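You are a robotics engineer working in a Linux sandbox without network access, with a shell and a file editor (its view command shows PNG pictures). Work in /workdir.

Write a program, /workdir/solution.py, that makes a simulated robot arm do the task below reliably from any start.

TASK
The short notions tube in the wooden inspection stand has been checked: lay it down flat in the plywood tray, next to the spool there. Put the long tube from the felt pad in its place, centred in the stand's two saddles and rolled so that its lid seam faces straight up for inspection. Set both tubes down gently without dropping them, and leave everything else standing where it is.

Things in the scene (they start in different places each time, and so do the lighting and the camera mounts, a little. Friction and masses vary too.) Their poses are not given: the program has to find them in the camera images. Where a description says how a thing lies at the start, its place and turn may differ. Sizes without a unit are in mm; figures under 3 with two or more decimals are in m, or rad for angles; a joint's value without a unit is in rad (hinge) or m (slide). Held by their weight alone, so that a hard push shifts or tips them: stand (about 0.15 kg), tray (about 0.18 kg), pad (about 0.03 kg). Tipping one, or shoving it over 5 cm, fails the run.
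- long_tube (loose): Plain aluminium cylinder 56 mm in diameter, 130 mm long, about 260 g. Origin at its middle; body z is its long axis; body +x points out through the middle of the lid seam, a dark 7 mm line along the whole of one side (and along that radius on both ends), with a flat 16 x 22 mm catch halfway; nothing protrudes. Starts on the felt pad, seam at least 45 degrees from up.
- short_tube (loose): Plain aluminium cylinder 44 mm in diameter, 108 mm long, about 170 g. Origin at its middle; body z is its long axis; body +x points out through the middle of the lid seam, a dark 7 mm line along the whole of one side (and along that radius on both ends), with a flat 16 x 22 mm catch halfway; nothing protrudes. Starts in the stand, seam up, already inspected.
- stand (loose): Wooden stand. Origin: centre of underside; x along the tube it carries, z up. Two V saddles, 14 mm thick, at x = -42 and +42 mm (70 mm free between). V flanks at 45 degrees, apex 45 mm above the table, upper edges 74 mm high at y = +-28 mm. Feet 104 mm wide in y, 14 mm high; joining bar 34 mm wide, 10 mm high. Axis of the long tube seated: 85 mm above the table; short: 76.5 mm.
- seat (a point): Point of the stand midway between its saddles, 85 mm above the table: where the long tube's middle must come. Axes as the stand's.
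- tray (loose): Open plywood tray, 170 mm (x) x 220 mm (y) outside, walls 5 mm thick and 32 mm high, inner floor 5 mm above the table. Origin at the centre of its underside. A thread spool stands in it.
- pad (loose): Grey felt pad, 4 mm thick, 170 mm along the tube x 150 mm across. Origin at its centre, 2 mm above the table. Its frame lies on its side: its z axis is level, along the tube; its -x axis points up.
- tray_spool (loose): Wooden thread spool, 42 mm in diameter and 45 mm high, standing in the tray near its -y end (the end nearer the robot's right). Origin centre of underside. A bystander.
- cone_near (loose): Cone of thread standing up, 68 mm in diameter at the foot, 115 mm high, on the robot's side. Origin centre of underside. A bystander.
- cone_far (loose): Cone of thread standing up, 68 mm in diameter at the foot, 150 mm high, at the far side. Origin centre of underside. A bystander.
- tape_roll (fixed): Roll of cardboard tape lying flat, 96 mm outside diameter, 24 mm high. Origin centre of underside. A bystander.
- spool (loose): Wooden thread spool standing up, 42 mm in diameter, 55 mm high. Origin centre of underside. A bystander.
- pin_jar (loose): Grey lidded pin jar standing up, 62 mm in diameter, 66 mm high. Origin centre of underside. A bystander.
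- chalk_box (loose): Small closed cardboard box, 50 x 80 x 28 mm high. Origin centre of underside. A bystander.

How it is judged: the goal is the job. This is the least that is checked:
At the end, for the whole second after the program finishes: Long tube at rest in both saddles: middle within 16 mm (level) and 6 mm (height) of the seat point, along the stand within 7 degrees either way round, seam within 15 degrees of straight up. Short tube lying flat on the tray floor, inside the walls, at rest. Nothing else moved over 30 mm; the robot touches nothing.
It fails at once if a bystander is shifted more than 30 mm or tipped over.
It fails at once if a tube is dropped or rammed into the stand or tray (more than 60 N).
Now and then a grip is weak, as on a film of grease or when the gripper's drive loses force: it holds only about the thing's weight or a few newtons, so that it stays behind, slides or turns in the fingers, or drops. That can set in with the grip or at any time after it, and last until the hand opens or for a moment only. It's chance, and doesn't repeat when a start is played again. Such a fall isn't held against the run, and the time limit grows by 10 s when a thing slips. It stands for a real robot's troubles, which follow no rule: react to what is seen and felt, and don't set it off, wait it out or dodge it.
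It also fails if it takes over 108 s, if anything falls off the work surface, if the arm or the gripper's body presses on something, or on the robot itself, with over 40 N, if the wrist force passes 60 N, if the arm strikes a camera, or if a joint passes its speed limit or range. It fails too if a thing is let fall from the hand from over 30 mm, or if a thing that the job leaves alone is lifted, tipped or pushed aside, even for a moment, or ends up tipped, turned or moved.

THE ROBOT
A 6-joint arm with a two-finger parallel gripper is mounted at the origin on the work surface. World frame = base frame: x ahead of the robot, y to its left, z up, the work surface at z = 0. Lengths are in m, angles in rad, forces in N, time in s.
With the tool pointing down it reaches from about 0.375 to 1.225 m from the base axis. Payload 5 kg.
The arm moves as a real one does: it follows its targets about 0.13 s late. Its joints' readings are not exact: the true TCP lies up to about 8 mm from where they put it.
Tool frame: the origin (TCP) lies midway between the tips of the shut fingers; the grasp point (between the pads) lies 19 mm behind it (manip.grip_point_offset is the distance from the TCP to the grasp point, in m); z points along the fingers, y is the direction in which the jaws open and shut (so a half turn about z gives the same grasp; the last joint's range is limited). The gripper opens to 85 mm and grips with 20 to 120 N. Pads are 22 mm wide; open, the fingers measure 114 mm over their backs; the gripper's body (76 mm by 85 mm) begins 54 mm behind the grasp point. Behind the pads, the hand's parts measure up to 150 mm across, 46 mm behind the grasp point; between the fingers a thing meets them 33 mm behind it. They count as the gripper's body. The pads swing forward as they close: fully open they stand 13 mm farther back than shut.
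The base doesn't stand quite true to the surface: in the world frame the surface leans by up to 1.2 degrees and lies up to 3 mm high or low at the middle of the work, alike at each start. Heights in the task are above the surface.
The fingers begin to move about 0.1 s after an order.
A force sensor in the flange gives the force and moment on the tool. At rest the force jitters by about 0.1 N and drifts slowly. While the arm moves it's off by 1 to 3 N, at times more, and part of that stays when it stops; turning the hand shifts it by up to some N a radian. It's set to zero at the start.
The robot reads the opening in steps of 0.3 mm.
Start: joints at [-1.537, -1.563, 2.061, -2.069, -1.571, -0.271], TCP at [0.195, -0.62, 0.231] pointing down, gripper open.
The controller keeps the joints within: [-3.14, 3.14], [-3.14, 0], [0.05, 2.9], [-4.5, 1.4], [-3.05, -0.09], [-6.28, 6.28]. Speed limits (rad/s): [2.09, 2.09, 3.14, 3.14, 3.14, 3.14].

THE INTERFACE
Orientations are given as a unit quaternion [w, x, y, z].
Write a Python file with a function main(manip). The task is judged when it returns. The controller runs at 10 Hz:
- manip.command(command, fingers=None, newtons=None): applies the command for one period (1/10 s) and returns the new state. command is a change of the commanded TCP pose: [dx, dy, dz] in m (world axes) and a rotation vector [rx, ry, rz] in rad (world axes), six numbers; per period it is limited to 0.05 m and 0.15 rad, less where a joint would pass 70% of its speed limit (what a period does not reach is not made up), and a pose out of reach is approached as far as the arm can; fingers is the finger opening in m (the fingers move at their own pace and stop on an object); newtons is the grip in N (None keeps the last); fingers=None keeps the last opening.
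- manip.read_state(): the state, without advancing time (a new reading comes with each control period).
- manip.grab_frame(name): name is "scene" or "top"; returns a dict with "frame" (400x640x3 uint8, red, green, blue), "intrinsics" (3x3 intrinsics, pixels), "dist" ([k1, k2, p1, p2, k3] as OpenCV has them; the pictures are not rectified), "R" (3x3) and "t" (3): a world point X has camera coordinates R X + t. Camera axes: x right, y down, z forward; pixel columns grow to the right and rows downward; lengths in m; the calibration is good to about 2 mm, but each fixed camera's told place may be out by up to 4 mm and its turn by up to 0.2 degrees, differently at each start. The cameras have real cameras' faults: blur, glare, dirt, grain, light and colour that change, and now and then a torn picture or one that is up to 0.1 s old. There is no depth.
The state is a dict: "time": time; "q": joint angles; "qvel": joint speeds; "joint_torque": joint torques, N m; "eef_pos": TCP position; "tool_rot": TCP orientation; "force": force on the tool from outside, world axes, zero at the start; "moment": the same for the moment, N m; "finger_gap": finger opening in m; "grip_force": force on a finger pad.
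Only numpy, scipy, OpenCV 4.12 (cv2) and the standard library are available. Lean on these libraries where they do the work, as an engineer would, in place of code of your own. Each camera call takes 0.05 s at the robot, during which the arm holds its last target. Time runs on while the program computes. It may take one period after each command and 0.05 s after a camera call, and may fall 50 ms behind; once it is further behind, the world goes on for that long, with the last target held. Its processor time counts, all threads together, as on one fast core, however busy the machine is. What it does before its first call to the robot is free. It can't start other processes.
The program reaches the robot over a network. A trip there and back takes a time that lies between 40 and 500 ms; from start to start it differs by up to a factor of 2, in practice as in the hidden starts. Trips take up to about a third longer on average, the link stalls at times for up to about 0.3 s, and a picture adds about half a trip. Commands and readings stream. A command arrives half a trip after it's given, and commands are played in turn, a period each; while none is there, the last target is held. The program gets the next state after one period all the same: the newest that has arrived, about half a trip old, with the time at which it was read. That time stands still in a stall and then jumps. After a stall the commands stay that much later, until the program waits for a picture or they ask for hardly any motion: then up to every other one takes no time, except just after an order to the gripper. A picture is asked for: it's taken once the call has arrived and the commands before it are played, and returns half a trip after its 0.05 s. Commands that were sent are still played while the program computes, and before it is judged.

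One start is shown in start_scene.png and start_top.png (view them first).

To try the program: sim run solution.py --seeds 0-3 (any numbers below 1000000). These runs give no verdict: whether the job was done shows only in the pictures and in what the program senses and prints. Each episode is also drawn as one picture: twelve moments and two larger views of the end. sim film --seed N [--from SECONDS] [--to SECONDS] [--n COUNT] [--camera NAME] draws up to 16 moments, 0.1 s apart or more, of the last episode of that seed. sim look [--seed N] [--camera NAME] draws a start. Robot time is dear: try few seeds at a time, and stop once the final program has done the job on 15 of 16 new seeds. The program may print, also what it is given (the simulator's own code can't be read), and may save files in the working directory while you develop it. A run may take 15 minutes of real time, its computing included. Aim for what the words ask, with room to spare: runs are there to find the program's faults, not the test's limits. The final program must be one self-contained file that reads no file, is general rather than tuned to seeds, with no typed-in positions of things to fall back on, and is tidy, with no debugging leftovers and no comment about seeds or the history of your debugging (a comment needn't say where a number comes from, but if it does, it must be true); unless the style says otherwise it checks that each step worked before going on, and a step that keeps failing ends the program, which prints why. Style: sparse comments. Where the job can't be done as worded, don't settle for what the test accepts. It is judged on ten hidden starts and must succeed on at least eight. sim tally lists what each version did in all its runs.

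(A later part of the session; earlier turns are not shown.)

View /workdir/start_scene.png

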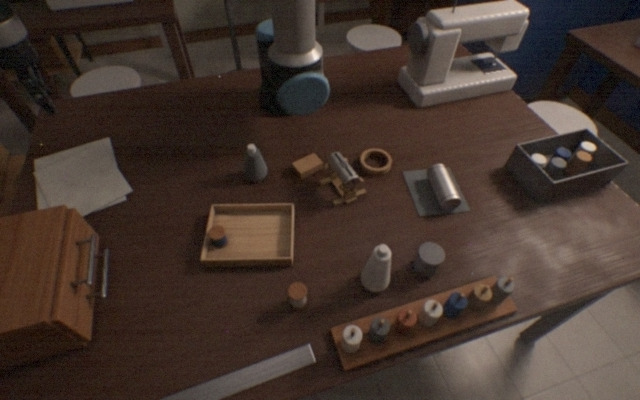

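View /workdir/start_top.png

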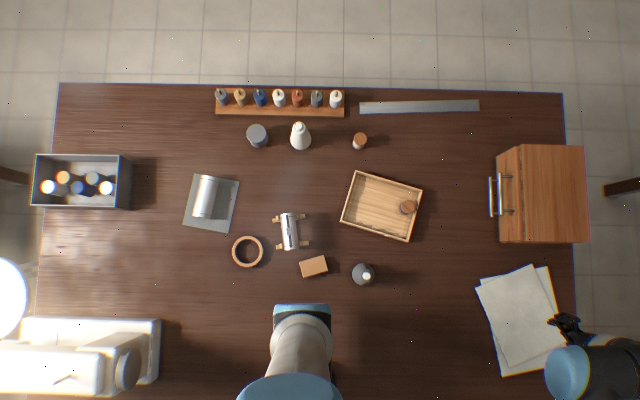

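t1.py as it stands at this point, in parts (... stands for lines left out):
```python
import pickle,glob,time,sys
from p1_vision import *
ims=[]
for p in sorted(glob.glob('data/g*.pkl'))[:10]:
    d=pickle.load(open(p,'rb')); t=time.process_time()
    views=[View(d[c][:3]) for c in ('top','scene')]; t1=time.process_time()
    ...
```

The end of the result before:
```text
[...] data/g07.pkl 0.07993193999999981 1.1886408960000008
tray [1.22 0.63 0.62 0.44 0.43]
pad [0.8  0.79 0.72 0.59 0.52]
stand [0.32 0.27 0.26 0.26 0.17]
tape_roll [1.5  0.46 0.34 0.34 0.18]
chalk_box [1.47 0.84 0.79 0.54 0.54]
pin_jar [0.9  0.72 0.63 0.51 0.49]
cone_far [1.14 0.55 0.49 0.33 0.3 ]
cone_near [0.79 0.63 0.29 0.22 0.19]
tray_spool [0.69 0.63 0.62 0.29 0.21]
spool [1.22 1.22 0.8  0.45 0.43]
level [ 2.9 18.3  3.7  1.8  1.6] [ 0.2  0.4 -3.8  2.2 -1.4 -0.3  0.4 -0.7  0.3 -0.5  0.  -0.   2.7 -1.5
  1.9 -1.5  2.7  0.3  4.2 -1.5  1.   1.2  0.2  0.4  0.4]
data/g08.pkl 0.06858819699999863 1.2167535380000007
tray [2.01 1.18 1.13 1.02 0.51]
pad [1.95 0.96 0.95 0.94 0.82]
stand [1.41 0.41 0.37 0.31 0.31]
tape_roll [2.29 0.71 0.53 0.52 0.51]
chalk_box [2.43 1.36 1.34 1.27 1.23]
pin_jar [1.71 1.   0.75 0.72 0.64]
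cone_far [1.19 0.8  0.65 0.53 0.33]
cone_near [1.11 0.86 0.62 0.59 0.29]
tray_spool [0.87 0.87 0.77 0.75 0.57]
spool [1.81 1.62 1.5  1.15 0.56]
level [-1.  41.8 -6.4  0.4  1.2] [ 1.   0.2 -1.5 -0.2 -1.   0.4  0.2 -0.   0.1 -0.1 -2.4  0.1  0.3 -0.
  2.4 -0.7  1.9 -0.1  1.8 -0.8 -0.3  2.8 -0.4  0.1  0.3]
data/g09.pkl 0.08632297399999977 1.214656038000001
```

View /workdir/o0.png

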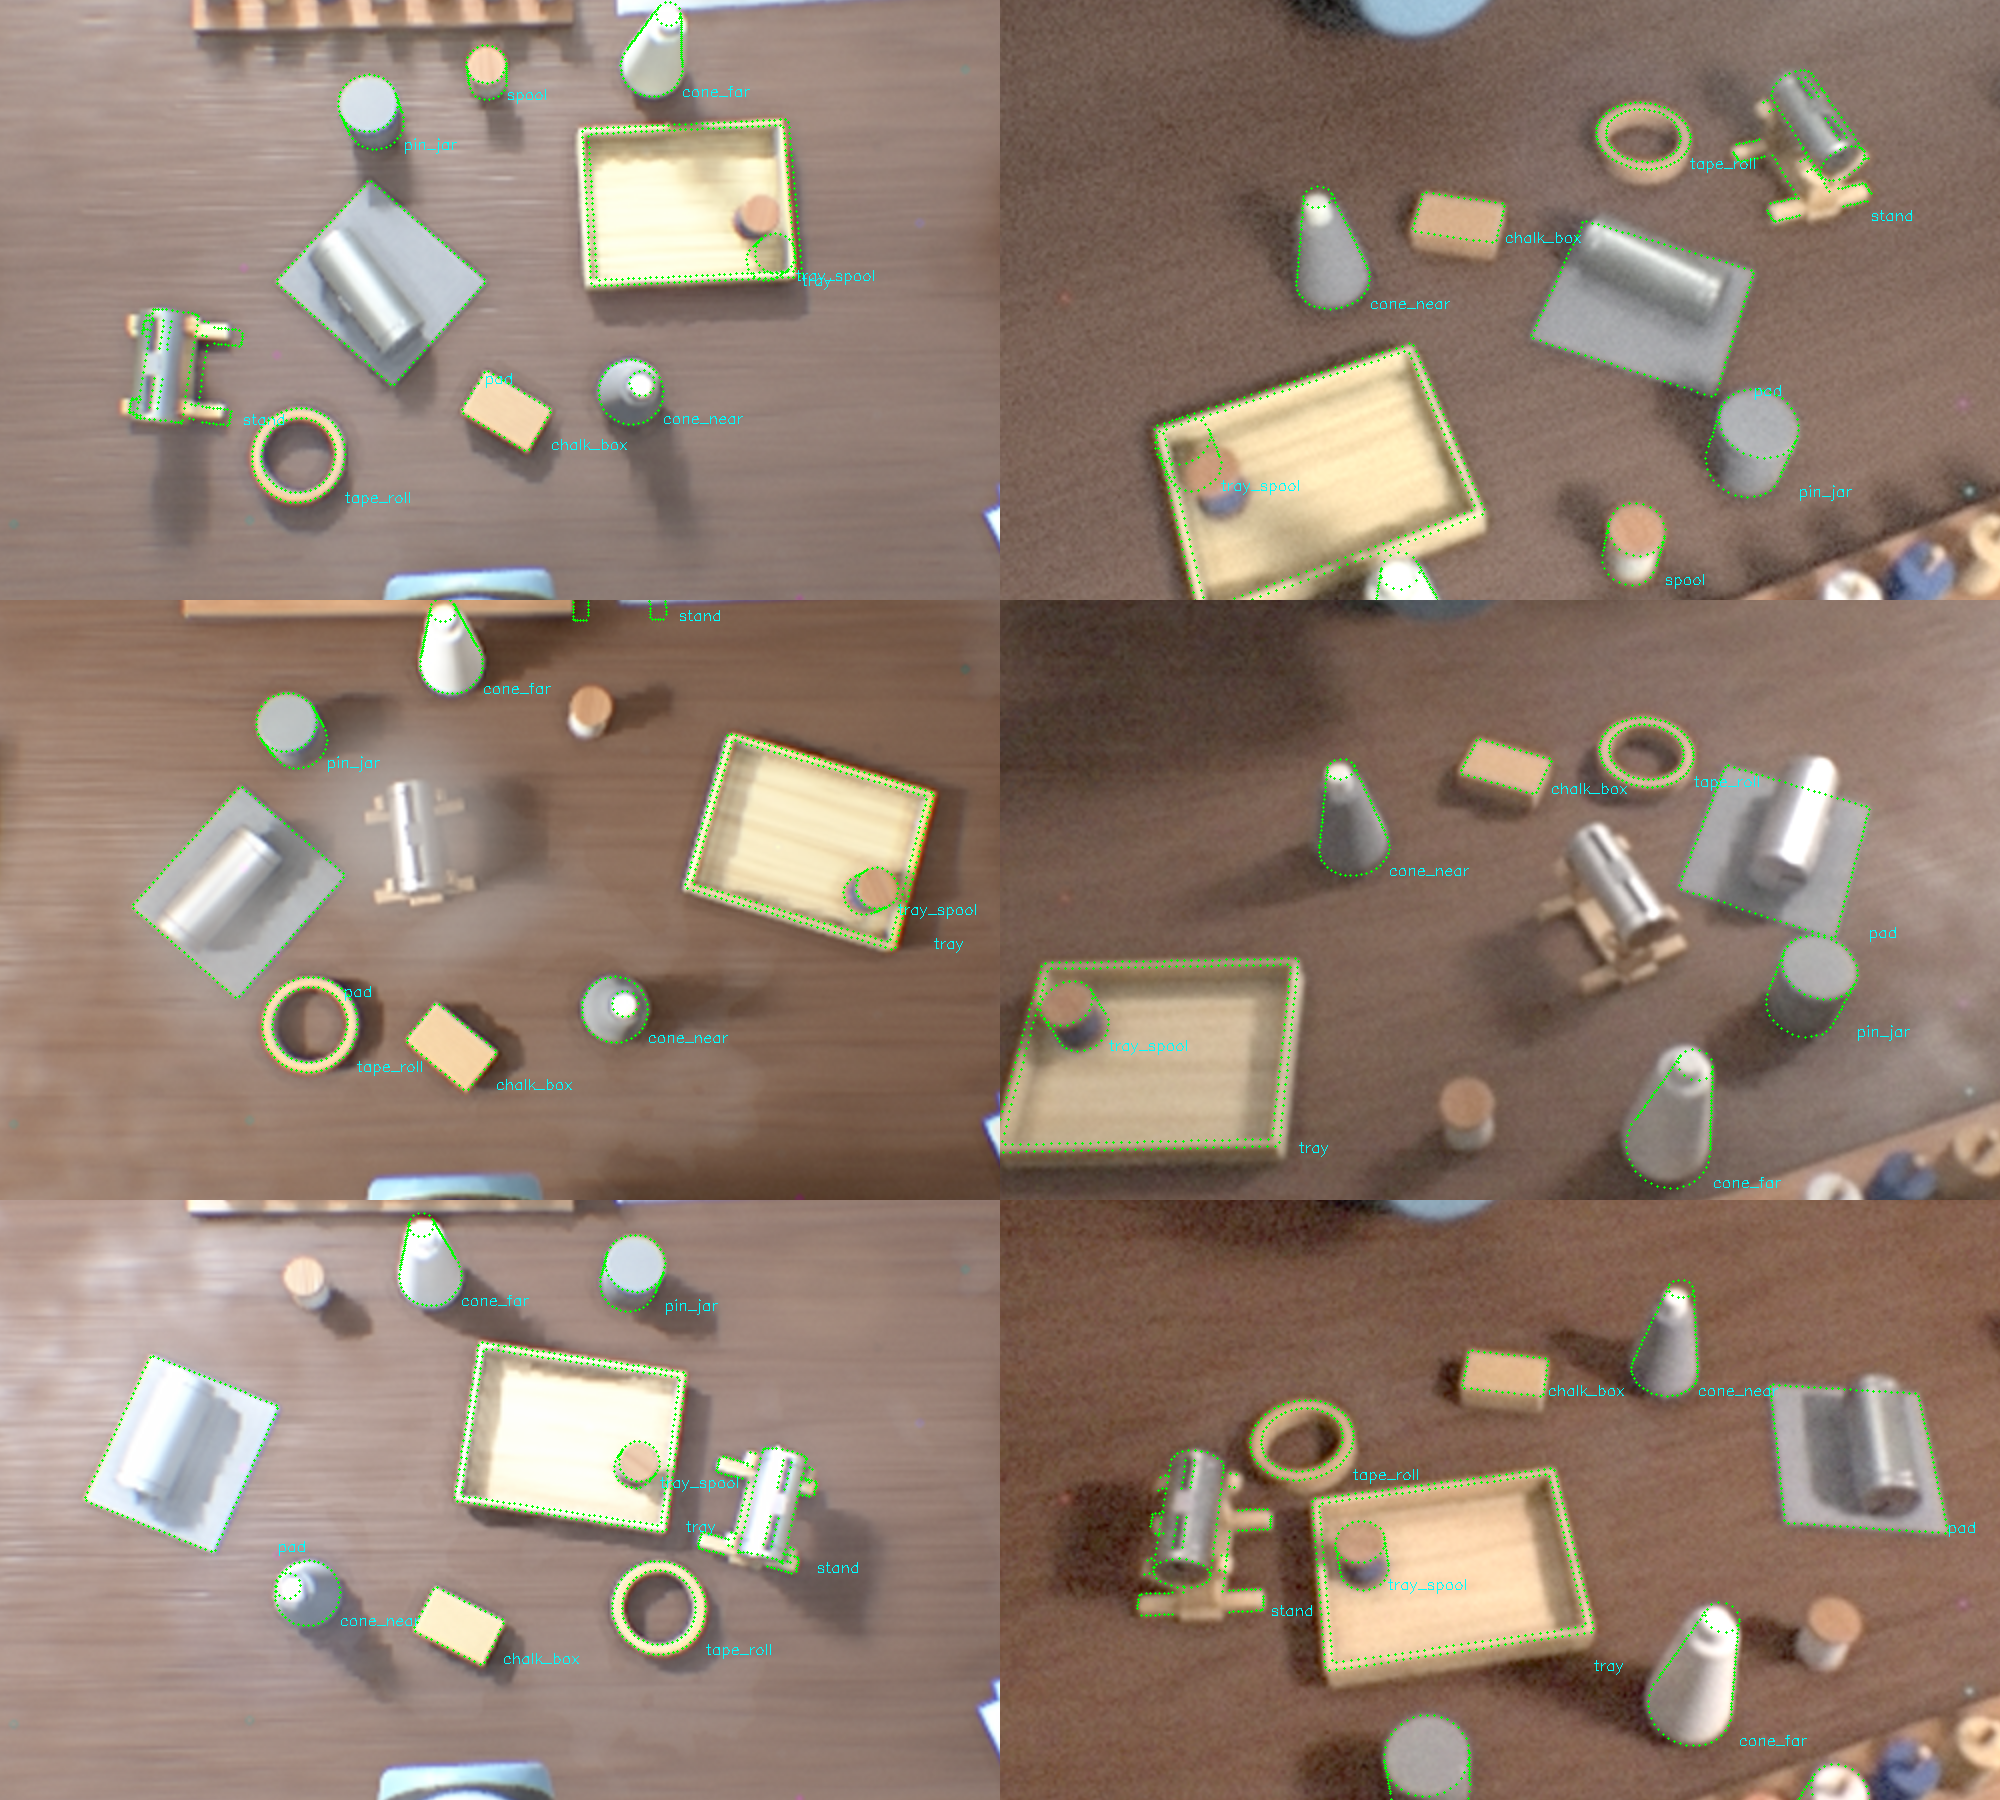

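```bash
cd /workdir; python3 - <<'E'
s=open('p1_vision.py').read()
head=s[:s.index('# ---------------------------------------------------------------- shapes')]
body='''# ---------------------------------------------------------------- shapes
# An edge is a row (point, tangent); it runs anticlockwise round the brighter side as the camera sees it.

def line(a, b, step=0.006):
    a, b = np.array(a, float), np.array(b, float)
    n = max(2, round(np.linalg.norm(b - a) / step))
    points = a + (np.arange(n)[:, None] + 0.5) / n * (b - a)
    return np.hstack([points, np.tile(unit(b - a), (n, 1))])


def reverse(edges):
    return edges * [1, 1, 1, -1, -1, -1]


def rectangle(hx, hy, z, x=0.0, step=0.006):
    corners = [(x - hx, -hy, z), (x + hx, -hy, z), (x + hx, hy, z), (x - hx, hy, z)]
    return np.vstack([line(a, b, step) for a, b in zip(corners, corners[1:] + corners[:1])])


def circle(radius, z):
    a = np.linspace(0, 2 * np.pi, round(radius * 1200), endpoint=False)
    c, s, zero = np.cos(a), np.sin(a), 0 * a
    return np.stack([radius * c, radius * s, zero + z, -s, c, zero], 1)


def tube_edges(tube, eye, z=0.0):
    """Outline of a tube along x, seen from `eye` in the tube's frame."""
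    r, h = tube.radius, tube.length / 2
    facing = unit((eye - z * UP) * [0, 1, 1])
    side, along = r * np.cross([1, 0, 0], facing), np.array([h, 0, 0])
    edges = [line(s * (side - along), s * (side + along)) for s in (-1, 1)]
    for end in (-1, 1):
        rim = circle(r, end * h)[:, [2, 0, 1, 5, 3, 4]]
        rim = rim[rim[:, :3] @ facing > 0.2 * r]
        edges += [reverse(rim) if end > 0 else rim] * 2
    return np.vstack(edges) + [0, 0, z, 0, 0, 0]


def seam_edges(tube):
    half = tube.length / 4 - 0.010
    return reverse(np.vstack([rectangle(half, 0.0038, tube.seat_height + tube.radius, s * (half + 0.011), 0.005)
                              for s in (-1, 1)]))


def stand_edges(eye, tube):
    feet = np.vstack([rectangle(0.008, 0.052, 0.013, x, 0.003) for x in (-0.042, 0.042)])
    feet = feet[abs(feet[:, 1]) > 0.020]
    feet[np.cross(feet[:, 3:], UP) @ unit(eye) > 0.15, 2] = 0.008
    rays = feet[:, None, :3] + np.arange(0, 0.15, 0.004)[:, None] * unit(eye)
    x, y, z = abs(rays[..., 0]), abs(rays[..., 1]), rays[..., 2]
    hidden = (abs(x - 0.042) < 0.009) & (z > 0.018) & (z < 0.075) & (y < np.clip(z - 0.025, 0.019, 0.038))
    if tube:
        hidden |= (x < tube.length / 2 + 0.002) & (np.hypot(y, z - tube.seat_height) < tube.radius + 0.002)
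    return feet[~hidden.any(1)]


def loaded_stand_edges(eye):
    return np.vstack([stand_edges(eye, SHORT), tube_edges(SHORT, eye, SHORT.seat_height), seam_edges(SHORT)])


def tray_edges(eye):
    outer = rectangle(*TRAY_HALF, TRAY_RIM)
    inner = reverse(rectangle(0.080, 0.105, TRAY_RIM))
    facing = np.cross(outer[:, 3:], UP) @ unit(eye) > 0.1
    outer[facing, 2] = 0.0
    return np.vstack([outer[~facing], outer[~facing], outer[facing][::2], inner[::2]])


def upright_edges(eye, foot, top, height):
    facing = unit(eye * [1, 1, 0])
    lean = (foot - top) / height * eye[2] / np.hypot(*eye[:2])
    base, lid = circle(foot, 0), circle(top, height)
    edges = [base[base[:, :3] @ facing > -lean * foot], lid if foot == top else lid[lid[:, :3] @ facing < 0]]
    if lean < 1:
        for s in (-1, 1):
            out = -lean * facing + s * np.sqrt(1 - lean ** 2) * np.cross(UP, facing)
            edges.append(line(*(foot * out, top * out + height * UP)[::s]))
    return np.vstack(edges)


# layers: level outlines for the coarse search; edges(eye): outline for the fine fit;
# half: half sizes of the footprint (one number if round); signed: brighter than its surroundings.
Shape = namedtuple("Shape", "layers edges half height signed")


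def flat_shape(outline, half, height, signed=True):
    return Shape([outline], lambda eye: outline, half, height, signed)


def cone_shape(height):
    tip = circle(0.011, height)
    return Shape([circle(0.034, 0), tip],
                 lambda eye: np.vstack([upright_edges(eye, 0.034, 0.018, height - 0.015), tip]), (0.034,), height, True)


def can_shape(radius, height):
    return Shape([circle(radius, height)], lambda eye: upright_edges(eye, radius, radius, height), (radius,), height, True)


SHAPES = {
    "tray": Shape([rectangle(*TRAY_HALF, TRAY_RIM)], tray_edges, TRAY_HALF, TRAY_RIM, True),
    "pad": flat_shape(rectangle(*PAD_HALF, 0.003), PAD_HALF, PAD_TOP),
    "tape_roll": flat_shape(np.vstack([circle(0.048, 0.024), reverse(circle(0.038, 0.024))]), (0.048,), 0.024),
    "chalk_box": flat_shape(rectangle(0.025, 0.040, 0.028), (0.025, 0.040), 0.028),
    "pin_jar": can_shape(0.031, 0.066),
    "stand": Shape([rectangle(0.054, 0.022, 0.08), seam_edges(SHORT), stand_edges(UP, SHORT)[::2]],
                   loaded_stand_edges, (0.057, 0.052), 0.074, True),
    "cone_far": cone_shape(0.150),
    "cone_near": cone_shape(0.115),
    "tray_spool": flat_shape(circle(0.021, 0.050), (0.021,), 0.050, False),
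    "spool": can_shape(0.021, 0.055),
}
LANDMARKS = ("tray", "pad", "tape_roll", "chalk_box", "pin_jar")


def outside(points, pose, half):
    """Level distance from the footprint, negative inside."""
    local = to_local(points, pose)[..., :2]
    if len(half) == 1:
        return np.linalg.norm(local, axis=-1) - half[0]
    d = abs(local) - half
    return np.linalg.norm(np.maximum(d, 0), axis=-1) + np.minimum(d.max(-1), 0)


# ---------------------------------------------------------------- pictures

CELL = 0.004
GRID_X, GRID_Y = np.arange(0.14, 0.94, CELL), np.arange(-0.66, 0.66, CELL)
GRID = np.dstack([*np.meshgrid(GRID_X, GRID_Y), np.zeros((len(GRID_Y), len(GRID_X)))])


def edge_field(image, signed, power):
    """Gradient if signed, else colour edges at twice their angle; strong edges are compressed."""
    gx, gy = (cv2.Sobel(image, cv2.CV_32F, *d, scale=0.125) for d in ((1, 0), (0, 1)))
    if signed:
        a, b = (cv2.transform(g, np.float32([[0.1, 0.55, 0.35]])) for g in (gx, gy))
        energy = a * a + b * b
    else:
        xx, yy, xy = (cv2.transform(m, np.ones((1, 3), np.float32)) for m in (gx * gx, gy * gy, gx * gy))
        a, b, energy = xx - yy, 2 * xy, xx + yy
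    knee = np.float32(12 * np.median(energy[::7, ::7]) + 1e-5)
    scale = cv2.pow(energy / knee + 1, -power) / knee
    scale = np.sqrt(scale) if signed else scale
    return cv2.merge([a * scale, b * scale])


def sample(image, uv):
    uv = np.ascontiguousarray(uv, np.float32)
    values = cv2.remap(image, uv.reshape(-1, *uv.shape[-2:]), None, cv2.INTER_LINEAR)
    return values.reshape(uv.shape[:-1] + image.shape[2:])


class View:
    """A few frames of one camera, merged, undistorted and enlarged."""
    ZOOM = 1.5

    def __init__(self, frames):
        stack = np.array([f["frame"] for f in frames], np.float32)
        stack *= (stack.mean() / stack.mean((1, 2, 3)))[:, None, None, None]
        image = stack.sum(0)
        image = (image - stack.max(0) - stack.min(0)) / (len(stack) - 2) if len(stack) > 2 else image / len(stack)
        ring = np.array([[1, 1, 1], [1, 0, 1], [1, 1, 1]], np.uint8)
        stuck = (image > cv2.dilate(image, ring) + 25) | (image < cv2.erode(image, ring) - 25)
        image[stuck] = cv2.medianBlur(image, 3)[stuck]
        first = frames[0]
        self.K = np.diag([self.ZOOM, self.ZOOM, 1]) @ first["intrinsics"]
        size = tuple(round(n * self.ZOOM) for n in image.shape[1::-1])
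        maps = cv2.initUndistortRectifyMap(np.array(first["intrinsics"]), np.array(first["dist"]), None, self.K,
                                           size, cv2.CV_32FC1)
        image = cv2.remap(image, *maps, cv2.INTER_CUBIC, borderMode=cv2.BORDER_REPLICATE)
        self.log = np.log(np.maximum(image, 0) / np.median(image[::5, ::5]) + 1).astype(np.float32)
        self.smooth = cv2.GaussianBlur(self.log, (0, 0), 0.8)
        self.R = np.array(first["R"])
        self.eye = -self.R.T @ first["t"]
        self.fields = {}

    def reframe(self, axes, origin, shift):
        self.R, self.eye = self.R @ axes, (self.eye + shift - origin) @ axes
        self.fields = {}

    def pixels(self, points):
        p = (points - self.eye) @ (self.K @ self.R).T
        return p[..., :2] / p[..., 2:]

    def field(self, signed, z=None):
        """Edge field of the picture, or of the level plane at height z on the search grid."""
        if (signed, z) not in self.fields:
            if z is None:
                self.fields[signed, z] = edge_field(self.smooth, signed, 0.7)
            else:
                self.fields[signed, z] = edge_field(sample(self.smooth, self.pixels(GRID + z * UP)), signed, 1.0)
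        return self.fields[signed, z]

    def match(self, edges, signed, origins, axes):
        """Mean edge strength along a model's edges, for many placements of it."""
        project = self.K @ self.R
        spin = (project @ axes).transpose(0, 2, 1).astype(np.float32)
        edges = edges.astype(np.float32)
        p = edges[:, :3] @ spin + ((origins - self.eye) @ project.T).astype(np.float32)[:, None]
        t = edges[:, 3:] @ spin
        uv = p[..., :2] / p[..., 2:]
        du, dv = t[..., 0] - uv[..., 0] * t[..., 2], t[..., 1] - uv[..., 1] * t[..., 2]
        a, b = np.moveaxis(sample(self.field(signed), uv), -1, 0)
        norm = du * du + dv * dv + 1e-6
        if signed:
            strength = (a * dv - b * du) / np.sqrt(norm)
        else:
            strength = (a * (dv * dv - du * du) - 2 * b * du * dv) / norm
        return np.maximum(strength, -0.4).mean(1)


def climb(score, start, steps, rounds):
    """Maximise a batched score on ever finer grids around the best point so far."""
    moves = np.array(list(product(*[(0, -s, s) if s else (0,) for s in steps])))
    best = np.array(start, float)
    for _ in range(rounds):
        for _ in range(3):
            scores = score(best + moves)
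            best = best + moves[scores.argmax()]
            if scores.argmax() == 0:
                break
        moves = moves / 2
    return best, scores.max()


def refine(views, edges, signed, pose, steps, rounds=4):
    outlines = [edges(to_local(v.eye, pose)) for v in views]

    def score(poses):
        axes = heading(poses)
        return sum(v.match(e, signed, poses[:, :3], axes) for v, e in zip(views, outlines)) / len(views)

    return climb(score, pose, steps, rounds)


def candidates(views, layers, signed, allowed, turns, count):
    """Best placements of level outlines within the allowed grid cells."""
    half = int(max(np.hypot(*layer[:, :2].T).max() for layer in layers) / CELL) + 2
    x, y, w, h = cv2.boundingRect(allowed.astype(np.uint8))
    window = np.s_[max(y - half, 0):y + h + half, max(x - half, 0):x + w + half]
    fields = [cv2.split(sum(v.field(signed, layer[0, 2])[window] for v in views)) for layer in layers]
    yaws = np.arange(turns) * np.pi / turns - np.pi / 2
    scores = np.zeros((turns,) + allowed[window].shape, np.float32)
    for score, yaw in zip(scores, yaws):
        for layer, field in zip(layers, fields):
            cells = np.round((layer[:, :3] @ turn("z", yaw).T)[:, :2] / CELL).astype(int) + half
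            normal = (np.arctan2(layer[:, 4], layer[:, 3]) + yaw + np.pi / 2) * (1 if signed else 2)
            for channel, weights in zip(field, (np.cos(normal), np.sin(normal))):
                kernel = np.zeros((2 * half + 1,) * 2, np.float32)
                np.add.at(kernel, (cells[:, 1], cells[:, 0]), weights)
                score += cv2.filter2D(channel, -1, kernel, borderType=cv2.BORDER_CONSTANT)
    best = np.where(allowed[window], scores.max(0), -1e9).astype(np.float32)
    rows, cols = np.nonzero((best == cv2.dilate(best, np.ones((7, 7)))) & allowed[window])
    order = np.argsort(-best[rows, cols])[:count]
    return [np.array([*GRID[window][r, c], yaws[scores[:, r, c].argmax()]]) for r, c in zip(rows[order], cols[order])]


def search(views, name, allowed):
    """Placements of a shape as (score, pose), best first."""
    shape = SHAPES[name]
    boxy = len(shape.half) == 2
    turns = 1 if not boxy else 12 if name == "chalk_box" else 20
    found = []
    for pose in candidates(views, shape.layers, shape.signed, allowed, turns, 6):
        pose, score = refine(views, shape.edges, shape.signed, pose, (0.003, 0.003, 0, 0.05 * boxy), 3)
        found.append((score, pose))
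    return sorted(found, key=lambda f: -f[0])


def level_table(views, things):
    """Surface plane and camera shifts that make both cameras agree on the landmarks."""
    gaps = []
    for name in LANDMARKS:
        shape = SHAPES[name]
        steps = (0.002, 0.002, 0, 0.01 * (len(shape.half) == 2))
        fits = [refine([v], shape.edges, True, things[name], steps)[0] for v in views]
        gaps.append(fits[0][:2] - fits[1][:2])
    places = np.array([things[name][:3] for name in LANDMARKS])
    middle = places.mean(0)
    slopes = [(v.eye - places)[:, :2] / v.eye[2] for v in views]

    def residuals(p):
        height = p[0] + (places - middle)[:, :2] @ p[1:3]
        error = gaps + (slopes[0] - slopes[1]) * height[:, None] + p[3:5]
        return np.r_[error.ravel() / 0.001, p / [0.003, 0.012, 0.012, 0.004, 0.004]]

    p = least_squares(residuals, np.zeros(5), loss="soft_l1", x_scale=0.01).x
    print('level', np.round(middle,2), np.round(p * 1000, 1), np.round(residuals(p), 1))  # DEV
    axes = Rotation.from_rotvec([p[2], -p[1], 0]).as_matrix()
    origin = middle + p[0] * UP - axes @ middle
    return axes, origin, [np.array([*p[3:5], 0]) * s for s in (0.5, -0.5)]


def survey(views):
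    """Find all things but the long tube, and move the views into the table frame."""
    things, free = {}, np.ones(GRID.shape[:2], bool)
    for name, shape in SHAPES.items():
        allowed = outside(GRID, things["tray"], TRAY_HALF) < -0.024 if name == "tray_spool" else free
        found = search(views, name, allowed)
        print(name, np.round([f[0] for f in found], 2), np.round(found[0][1], 4))  # DEV
        things[name] = found[0][1]
        free = free & (outside(GRID, things[name], shape.half) > 0.015)
        if name == LANDMARKS[-1]:
            axes, origin, shifts = level_table(views, things)
            for view, shift in zip(views, shifts):
                view.reframe(axes, origin, shift)
    for name in things:
        shape = SHAPES[name]
        steps = (0.002, 0.002, 0, 0.01 * (len(shape.half) == 2))
        things[name] = refine(views, shape.edges, shape.signed, things[name], steps)[0]
    return things, (axes, origin, shifts)
'''
open('p1_vision.py','w').write(head+body)
E
cat > t1.py <<'E'
import pickle,glob,time,sys
from p1_vision import *
ims=[]
for p in sorted(glob.glob('data/g*.pkl'))[:10]:
    d=pickle.load(open(p,'rb')); t=time.process_time()
    views=[View(d[c][:3]) for c in ('top','scene')]; t1=time.process_time()
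    fits,_=survey(views); t2=time.process_time();  print(p,t1-t,t2-t1)
    for v in views: print('  stand per cam',np.round((refine([v],loaded_stand_edges,True,fits['stand'],(.001,.001,0,.01))[0]-fits['stand'])*1e3,1))
    row=[]
    for k,v in enumerate(views):
        im=(np.exp(v.log)-1); im=((im/np.percentile(im,99)).clip(0,1)**.7*255).astype(np.uint8)[...,::-1]; im=cv2.resize(im,None,fx=2,fy=2)
        for n,f in fits.items():
            e=SHAPES[n].edges(to_local(v.eye,f)); uv=v.pixels(e[:,:3]@heading(f).T+f[:3])*2+.5
            for u in uv: cv2.circle(im,tuple(np.round(u).astype(int)),1,(0,255,0),-1)
            cv2.putText(im,n,tuple(uv.max(0).astype(int)),0,.5,(255,255,0))
        row.append(im[300:930,450:1450])
    ims.append(np.hstack(row))
for i in range(0,10,3): cv2.imwrite('o%d.png'%(i//3),np.vstack(ims[i:i+3]))
E
OMP_NUM_THREADS=1 python3 t1.py
```

View /workdir/o0.png

```text
tray [1.1  0.71 0.51 0.44 0.39 0.38] [ 0.6305 -0.2175  0.      0.025 ]
pad [1.33 0.66 0.59 0.54 0.49 0.43] [0.5553 0.1113 0.     0.8229]
tape_roll [1.22 0.37 0.35 0.32 0.32 0.29] [ 0.3723  0.1935  0.     -1.5708]
chalk_box [1.26 0.79 0.67 0.64 0.57 0.57] [ 0.413  -0.021   0.     -0.5486]
pin_jar [1.04 0.93 0.87 0.7  0.63 0.46] [ 0.7345  0.1153  0.     -1.5708]
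level [0.54 0.04 0.  ] [-2.  26.3  7.5  2.7 -5.8] [ 0.1  1.2  0.  -0.1 -0.1 -0.4 -0.8 -1.   0.5  0.7 -0.7  2.2  0.6  0.7
 -1.4]
stand [1.18 0.46 0.41 0.4  0.37 0.23] [ 0.4655  0.325   0.     -0.0625]
cone_far [1.34 0.88 0.41 0.36 0.28 0.26] [ 0.789  -0.1905  0.     -1.5708]
cone_near [1.08 0.66 0.47 0.46 0.23 0.22] [ 0.432  -0.1535  0.     -1.5708]
tray_spool [1.13 1.03 1.01 0.53 0.49 0.26] [ 0.6138 -0.2927  0.     -1.5708]
spool [1.31 0.87 0.79 0.59 0.43 0.39] [ 0.7793 -0.0095  0.     -1.5708]
data/g00.pkl 0.08856125399999998 1.113267598
  stand per cam [-0.3  0.   0.   1.3]
  stand per cam [  1.   -0.1   0.  -13.8]
tray [1.02 0.67 0.52 0.48 0.42 0.4 ] [ 0.5888 -0.3525  0.     -0.3017]
pad [0.86 0.73 0.51 0.47 0.44 0.39] [ 0.5423  0.2448  0.     -0.7104]
tape_roll [1.32 0.42 0.41 0.39 0.38 0.37] [ 0.4023  0.1648  0.     -1.5708]
chalk_box [1.47 0.98 0.83 0.79 0.71 0.62] [ 0.379   0.0215  0.     -0.6979]
pin_jar [0.88 0.77 0.72 0.68 0.57 0.39] [ 0.709   0.1888  0.     -1.5708]
level [0.52 0.05 0.  ] [ 5.6  8.7  9.  -5.7 -0.3] [ 0.4  2.1  1.  -0.8 -0.1 -0.  -0.6 -0.4 -0.2  0.1  1.9  0.7  0.8 -1.4
 -0.1]
stand [1.15 0.4  0.35 0.34 0.31 0.31] [0.5815 0.0543 0.     0.1321]
cone_far [1.47 0.79 0.7  0.4  0.35 0.27] [ 0.7833  0.0225  0.     -1.5708]
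cone_near [1.03 0.86 0.68 0.28 0.25 0.22] [ 0.4143 -0.1455  0.     -1.5708]
tray_spool [1.06 0.48 0.47 0.33 0.23 0.21] [ 0.533  -0.4095  0.     -1.5708]
spool [1.28 1.14 1.   0.79 0.76 0.62] [ 0.7223 -0.1232  0.     -1.5708]
data/g01.pkl 0.07525093800000016 1.114233339
  stand per cam [0.1 0.5 0.  2.5]
  stand per cam [ 0.1 -0.4  0.   3.8]
tray [1.54 0.82 0.76 0.71 0.68 0.61] [ 0.5865 -0.1007  0.     -0.1571]
pad [1.44 0.7  0.65 0.61 0.59 0.53] [ 0.5775  0.312   0.     -0.3962]
tape_roll [1.52 0.41 0.39 0.38 0.34 0.34] [ 0.4073 -0.188   0.     -1.5708]
chalk_box [1.67 0.82 0.71 0.68 0.68 0.59] [ 0.3905  0.0183  0.     -0.4736]
pin_jar [1.35 0.75 0.52 0.51 0.49 0.47] [ 0.7608 -0.1695  0.     -1.5708]
level [ 0.54 -0.03  0.  ] [-0.3 18.2 10.6 -0.2 -1.1] [-0.2 -0.2  0.1  0.1 -0.3  1.3  0.3  0.2  0.1 -1.2 -0.1  1.5  0.9 -0.
 -0.3]
stand [1.28 0.4  0.36 0.33 0.32 0.3 ] [ 0.504  -0.2985  0.     -0.2767]
cone_far [1.42 0.81 0.48 0.35 0.32 0.31] [ 0.7655  0.0473  0.     -1.5708]
cone_near [0.99 0.43 0.43 0.27 0.27 0.25] [ 0.4258  0.177   0.     -1.5708]
tray_spool [1.18 0.7  0.69 0.44 0.37 0.27] [ 0.5553 -0.1687  0.     -1.5708]
spool [1.23 1.02 0.89 0.68 0.64 0.53] [ 0.7535  0.1768  0.     -1.5708]
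data/g02.pkl 0.05724910200000011 1.1607568759999998
  stand per cam [ 0.1  0.5  0.  -7.5]
  stand per cam [-0.1 -0.6  0.   3.7]
tray [1.33 0.71 0.69 0.65 0.64 0.63] [ 0.456  -0.1945  0.      0.0125]
pad [1.33 0.72 0.68 0.67 0.62 0.51] [0.6153 0.056  0.     0.2071]
tape_roll [1.58 0.49 0.44 0.44 0.42 0.4 ] [ 0.3713  0.1233  0.     -1.5708]
chalk_box [1.49 0.9  0.77 0.74 0.69 0.56] [0.4098 0.0025 0.     0.4986]
pin_jar [1.17 1.   0.89 0.76 0.67 0.64] [ 0.6528 -0.0887  0.     -1.5708]
level [ 0.5  -0.02  0.  ] [-0.2 24.1  0.4 -0.3  2.3] [-0.2  0.1 -0.   0.5  0.2  0.1 -0.6 -0.3  0.6 -0.5 -0.1  2.   0.  -0.1
  0.6]
stand [0.93 0.56 0.36 0.35 0.33 0.33] [ 0.6015  0.3778  0.     -0.2196]
cone_far [1.42 0.78 0.65 0.29 0.27 0.24] [ 0.793  -0.1855  0.     -1.5708]
cone_near [1.12 0.7  0.36 0.35 0.33 0.25] [ 0.283  -0.1797  0.     -1.5708]
tray_spool [0.91 0.62 0.57 0.54 0.3  0.22] [ 0.5025 -0.2705  0.     -1.5708]
spool [1.06 1.02 0.89 0.69 0.66 0.66] [ 0.8828 -0.0785  0.     -1.5708]
data/g03.pkl 0.05267617999999974 1.1704152490000004
  stand per cam [  0.6  -0.4   0.  -11.3]
  stand per cam [-0.4  0.4  0.  13.8]
tray [0.66 0.63 0.51 0.49 0.48 0.38] [ 0.6255  0.3475  0.     -0.025 ]
pad [1.28 0.7  0.65 0.63 0.6  0.55] [ 0.5935 -0.296   0.      0.0625]
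tape_roll [1.49 0.42 0.4  0.39 0.38 0.38] [ 0.3648  0.1298  0.     -1.5708]
chalk_box [1.35 0.87 0.69 0.65 0.56 0.54] [ 0.336  -0.0102  0.      0.6854]
pin_jar [0.98 0.8  0.75 0.64 0.57 0.5 ] [ 0.7413 -0.172   0.     -1.5708]
level [ 0.53 -0.    0.  ] [ 2.4 13.  14.9  0.1  1.8] [ 0.1 -2.2  0.3  1.2 -0.3 -0.1  0.1  1.  -0.2 -0.6  0.8  1.1  1.2  0.
  0.4]
stand [0.94 0.43 0.38 0.3  0.3  0.27] [ 0.4723 -0.0352  0.     -0.1946]
cone_far [0.68 0.56 0.46 0.35 0.3  0.22] [ 0.407  -0.139   0.     -1.5708]
cone_near [0.73 0.36 0.36 0.33 0.22 0.17] [ 0.871  -0.08    0.     -1.5708]
tray_spool [1.28 0.71 0.67 0.44 0.31 0.3 ] [ 0.6625  0.272   0.     -1.5708]
spool [1.14 0.92 0.75 0.66 0.55 0.46] [ 0.7608  0.004   0.     -1.5708]
data/g04.pkl 0.052386950999999904 1.1488274909999996
  stand per cam [ 0.8  0.1  0.  -7.5]
  stand per cam [-1.1 -0.5  0.   6.3]
tray [0.98 0.59 0.52 0.43 0.43 0.3 ] [ 0.4575  0.1865  0.     -0.2071]
pad [1.1  0.57 0.54 0.52 0.51 0.47] [ 0.4705 -0.3752  0.     -0.3392]
tape_roll [1.42 0.4  0.36 0.35 0.34 0.3 ] [ 0.4033 -0.1047  0.     -1.5708]
chalk_box [1.41 0.87 0.71 0.62 0.6  0.53] [ 0.3345 -0.0015  0.     -0.2493]
pin_jar [0.8  0.75 0.59 0.55 0.49 0.26] [ 0.7403  0.0148  0.     -1.5708]
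level [ 0.48 -0.06  0.  ] [ 0.1 19.3  6.9 -4.4  2.3] [ 2.  -0.   0.5 -1.6 -1.1  0.2 -0.6 -0.   0.1  0.7  0.   1.6  0.6 -1.1
  0.6]
stand [0.97 0.36 0.34 0.3  0.29 0.25] [ 0.6193  0.016   0.     -0.2767]
cone_far [0.55 0.35 0.35 0.29 0.16 0.14] [ 0.8628 -0.0767  0.     -1.5708]
cone_near [0.74 0.31 0.29 0.25 0.23 0.21] [ 0.2735  0.2755  0.     -1.5708]
tray_spool [0.83 0.73 0.52 0.5  0.43 0.26] [ 0.4433  0.116   0.     -1.5708]
spool [1.02 0.71 0.7  0.62 0.43 0.41] [ 0.7625 -0.1535  0.     -1.5708]
data/g05.pkl 0.055194530999999714 1.1133898579999997
  stand per cam [-0.2  0.6  0.  -3.7]
  stand per cam [ 0.4 -1.1  0.  -5. ]
tray [0.97 0.62 0.6  0.58 0.52 0.52] [0.595  0.1263 0.     0.2196]
pad [1.04 0.63 0.56 0.5  0.5  0.48] [0.5785 0.357  0.     0.1446]
tape_roll [1.05 0.32 0.31 0.29 0.27 0.26] [ 0.3593 -0.1432  0.     -1.5708]
chalk_box [1.29 0.8  0.74 0.72 0.63 0.5 ] [0.4105 0.0215 0.     0.    ]
pin_jar [0.89 0.58 0.49 0.48 0.41 0.39] [ 0.7633  0.      0.     -1.5708]
level [0.54 0.07 0.  ] [ 0.6 19.6  6.5  2.   2.6] [-0.3 -1.1 -0.1 -0.7  0.1  0.8 -0.2  0.   0.5  0.6  0.2  1.6  0.5  0.5
  0.6]
stand [0.88 0.42 0.39 0.32 0.31 0.29] [ 0.6015 -0.2777  0.     -0.0821]
cone_far [0.96 0.54 0.43 0.3  0.27 0.25] [ 0.7608  0.149   0.     -1.5708]
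cone_near [0.66 0.62 0.44 0.34 0.32 0.27] [ 0.8758 -0.0785  0.     -1.5708]
tray_spool [0.94 0.44 0.41 0.38 0.35 0.31] [ 0.5858  0.0473  0.     -1.5708]
spool [0.94 0.75 0.67 0.52 0.48 0.31] [ 0.768  -0.164   0.     -1.5708]
data/g06.pkl 0.05513694100000066 1.1295528449999992
  stand per cam [0.7 0.3 0.  7.5]
  stand per cam [ 0.1 -0.4  0.  -2.5]
tray [1.18 0.7  0.66 0.51 0.46 0.31] [ 0.4785 -0.3892  0.     -0.2642]
pad [0.85 0.65 0.45 0.44 0.38 0.32] [0.6055 0.3008 0.     0.2196]
tape_roll [1.25 0.4  0.39 0.36 0.31 0.31] [ 0.4168  0.1778  0.     -1.5708]
chalk_box [1.35 0.85 0.67 0.65 0.59 0.57] [0.4065 0.016  0.     0.2368]
pin_jar [0.86 0.82 0.81 0.73 0.55 0.46] [ 0.7678 -0.1457  0.     -1.5708]
level [ 0.54 -0.01  0.  ] [ 2.8 21.1 10.  -5.4  0.8] [-0.1 -0.   0.1 -0.5 -0.3 -0.2  0.1  0.2  0.4  0.6  0.9  1.8  0.8 -1.3
  0.2]
stand [1.18 0.43 0.38 0.33 0.3  0.26] [0.6168 0.0593 0.     0.2392]
cone_far [0.73 0.37 0.37 0.33 0.29 0.28] [ 0.3758 -0.1612  0.     -1.5708]
cone_near [0.33 0.28 0.25 0.25 0.24 0.22] [ 0.9073 -0.076   0.     -1.5708]
tray_spool [0.78 0.57 0.39 0.24 0.23 0.14] [ 0.5025 -0.4687  0.     -1.5708]
spool [1.26 0.7  0.6  0.52 0.44 0.36] [ 0.7553  0.0193  0.     -1.5708]
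data/g07.pkl 0.056412612000000806 1.0729504819999995
  stand per cam [-0.4 -0.3  0.   0. ]
  stand per cam [ 0.5  0.9  0.  -7.5]
tray [1.26 0.72 0.6  0.6  0.53 0.43] [ 0.6073 -0.3135  0.     -0.1321]
pad [1.06 0.6  0.59 0.51 0.43 0.43] [ 0.6088  0.332   0.     -0.4087]
tape_roll [1.36 0.38 0.34 0.32 0.32 0.3 ] [ 0.4103  0.1538  0.     -1.5708]
chalk_box [1.37 0.81 0.71 0.58 0.52 0.48] [ 0.3913  0.0073  0.     -0.2243]
pin_jar [0.99 0.92 0.79 0.74 0.62 0.52] [ 0.7408 -0.004   0.     -1.5708]
level [0.55 0.04 0.  ] [ 1.7 13.   3.   0.4  2.9] [ 0.3  1.1  0.1 -0.5 -0.3 -1.  -0.4 -0.4  0.2  0.9  0.6  1.1  0.2  0.1
  0.7]
stand [0.98 0.35 0.3  0.28 0.28 0.28] [ 0.5545 -0.04    0.      0.1946]
cone_far [1.26 0.7  0.65 0.3  0.26 0.14] [ 0.784  -0.152   0.     -1.5708]
cone_near [0.9  0.75 0.3  0.28 0.27 0.18] [ 0.3753 -0.167   0.     -1.5708]
tray_spool [0.77 0.69 0.56 0.27 0.24 0.17] [ 0.568  -0.3815  0.     -1.5708]
spool [1.03 0.93 0.87 0.74 0.71 0.66] [ 0.6938  0.1273  0.     -1.5708]
data/g08.pkl 0.047549638999999644 1.042289629999999
  stand per cam [0.1 0.1 0.  6.3]
  stand per cam [-1.2 -0.6  0.  -1.3]
tray [1.47 0.84 0.78 0.65 0.64 0.62] [ 0.5593 -0.0592  0.     -0.1446]
pad [1.38 0.8  0.72 0.71 0.62 0.54] [ 0.4473 -0.2912  0.     -0.05  ]
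tape_roll [1.21 0.43 0.38 0.37 0.33 0.32] [ 0.3433 -0.1272  0.     -1.5708]
chalk_box [1.46 0.86 0.84 0.75 0.6  0.59] [ 0.4113 -0.0127  0.     -0.1375]
pin_jar [1.32 0.65 0.63 0.58 0.51 0.38] [ 0.7415 -0.1727  0.     -1.5708]
level [ 0.5  -0.13  0.  ] [-2.3 22.  -4.2  3.6  0.8] [-0.5  0.2  0.  -0.3 -0.4  0.4  0.3  0.1  0.3 -0.4 -0.8  1.8 -0.4  0.9
  0.2]
stand [1.12 0.41 0.37 0.33 0.31 0.29] [ 0.5648  0.3265  0.     -0.0821]
cone_far [1.2  0.72 0.37 0.3  0.23 0.19] [ 0.7758  0.1835  0.     -1.5708]
cone_near [0.89 0.56 0.37 0.35 0.32 0.26] [ 0.3735  0.172   0.     -1.5708]
tray_spool [1.02 0.88 0.72 0.71 0.65 0.29] [ 0.52   -0.1295  0.     -1.5708]
spool [1.24 0.96 0.89 0.69 0.62 0.6 ] [ 0.7433  0.0113  0.     -1.5708]
data/g09.pkl 0.05366592100000034 1.0968596020000003
  stand per cam [  1.1   0.1   0.  -12.5]
  stand per cam [-1.6 -0.4  0.  11.2]
```

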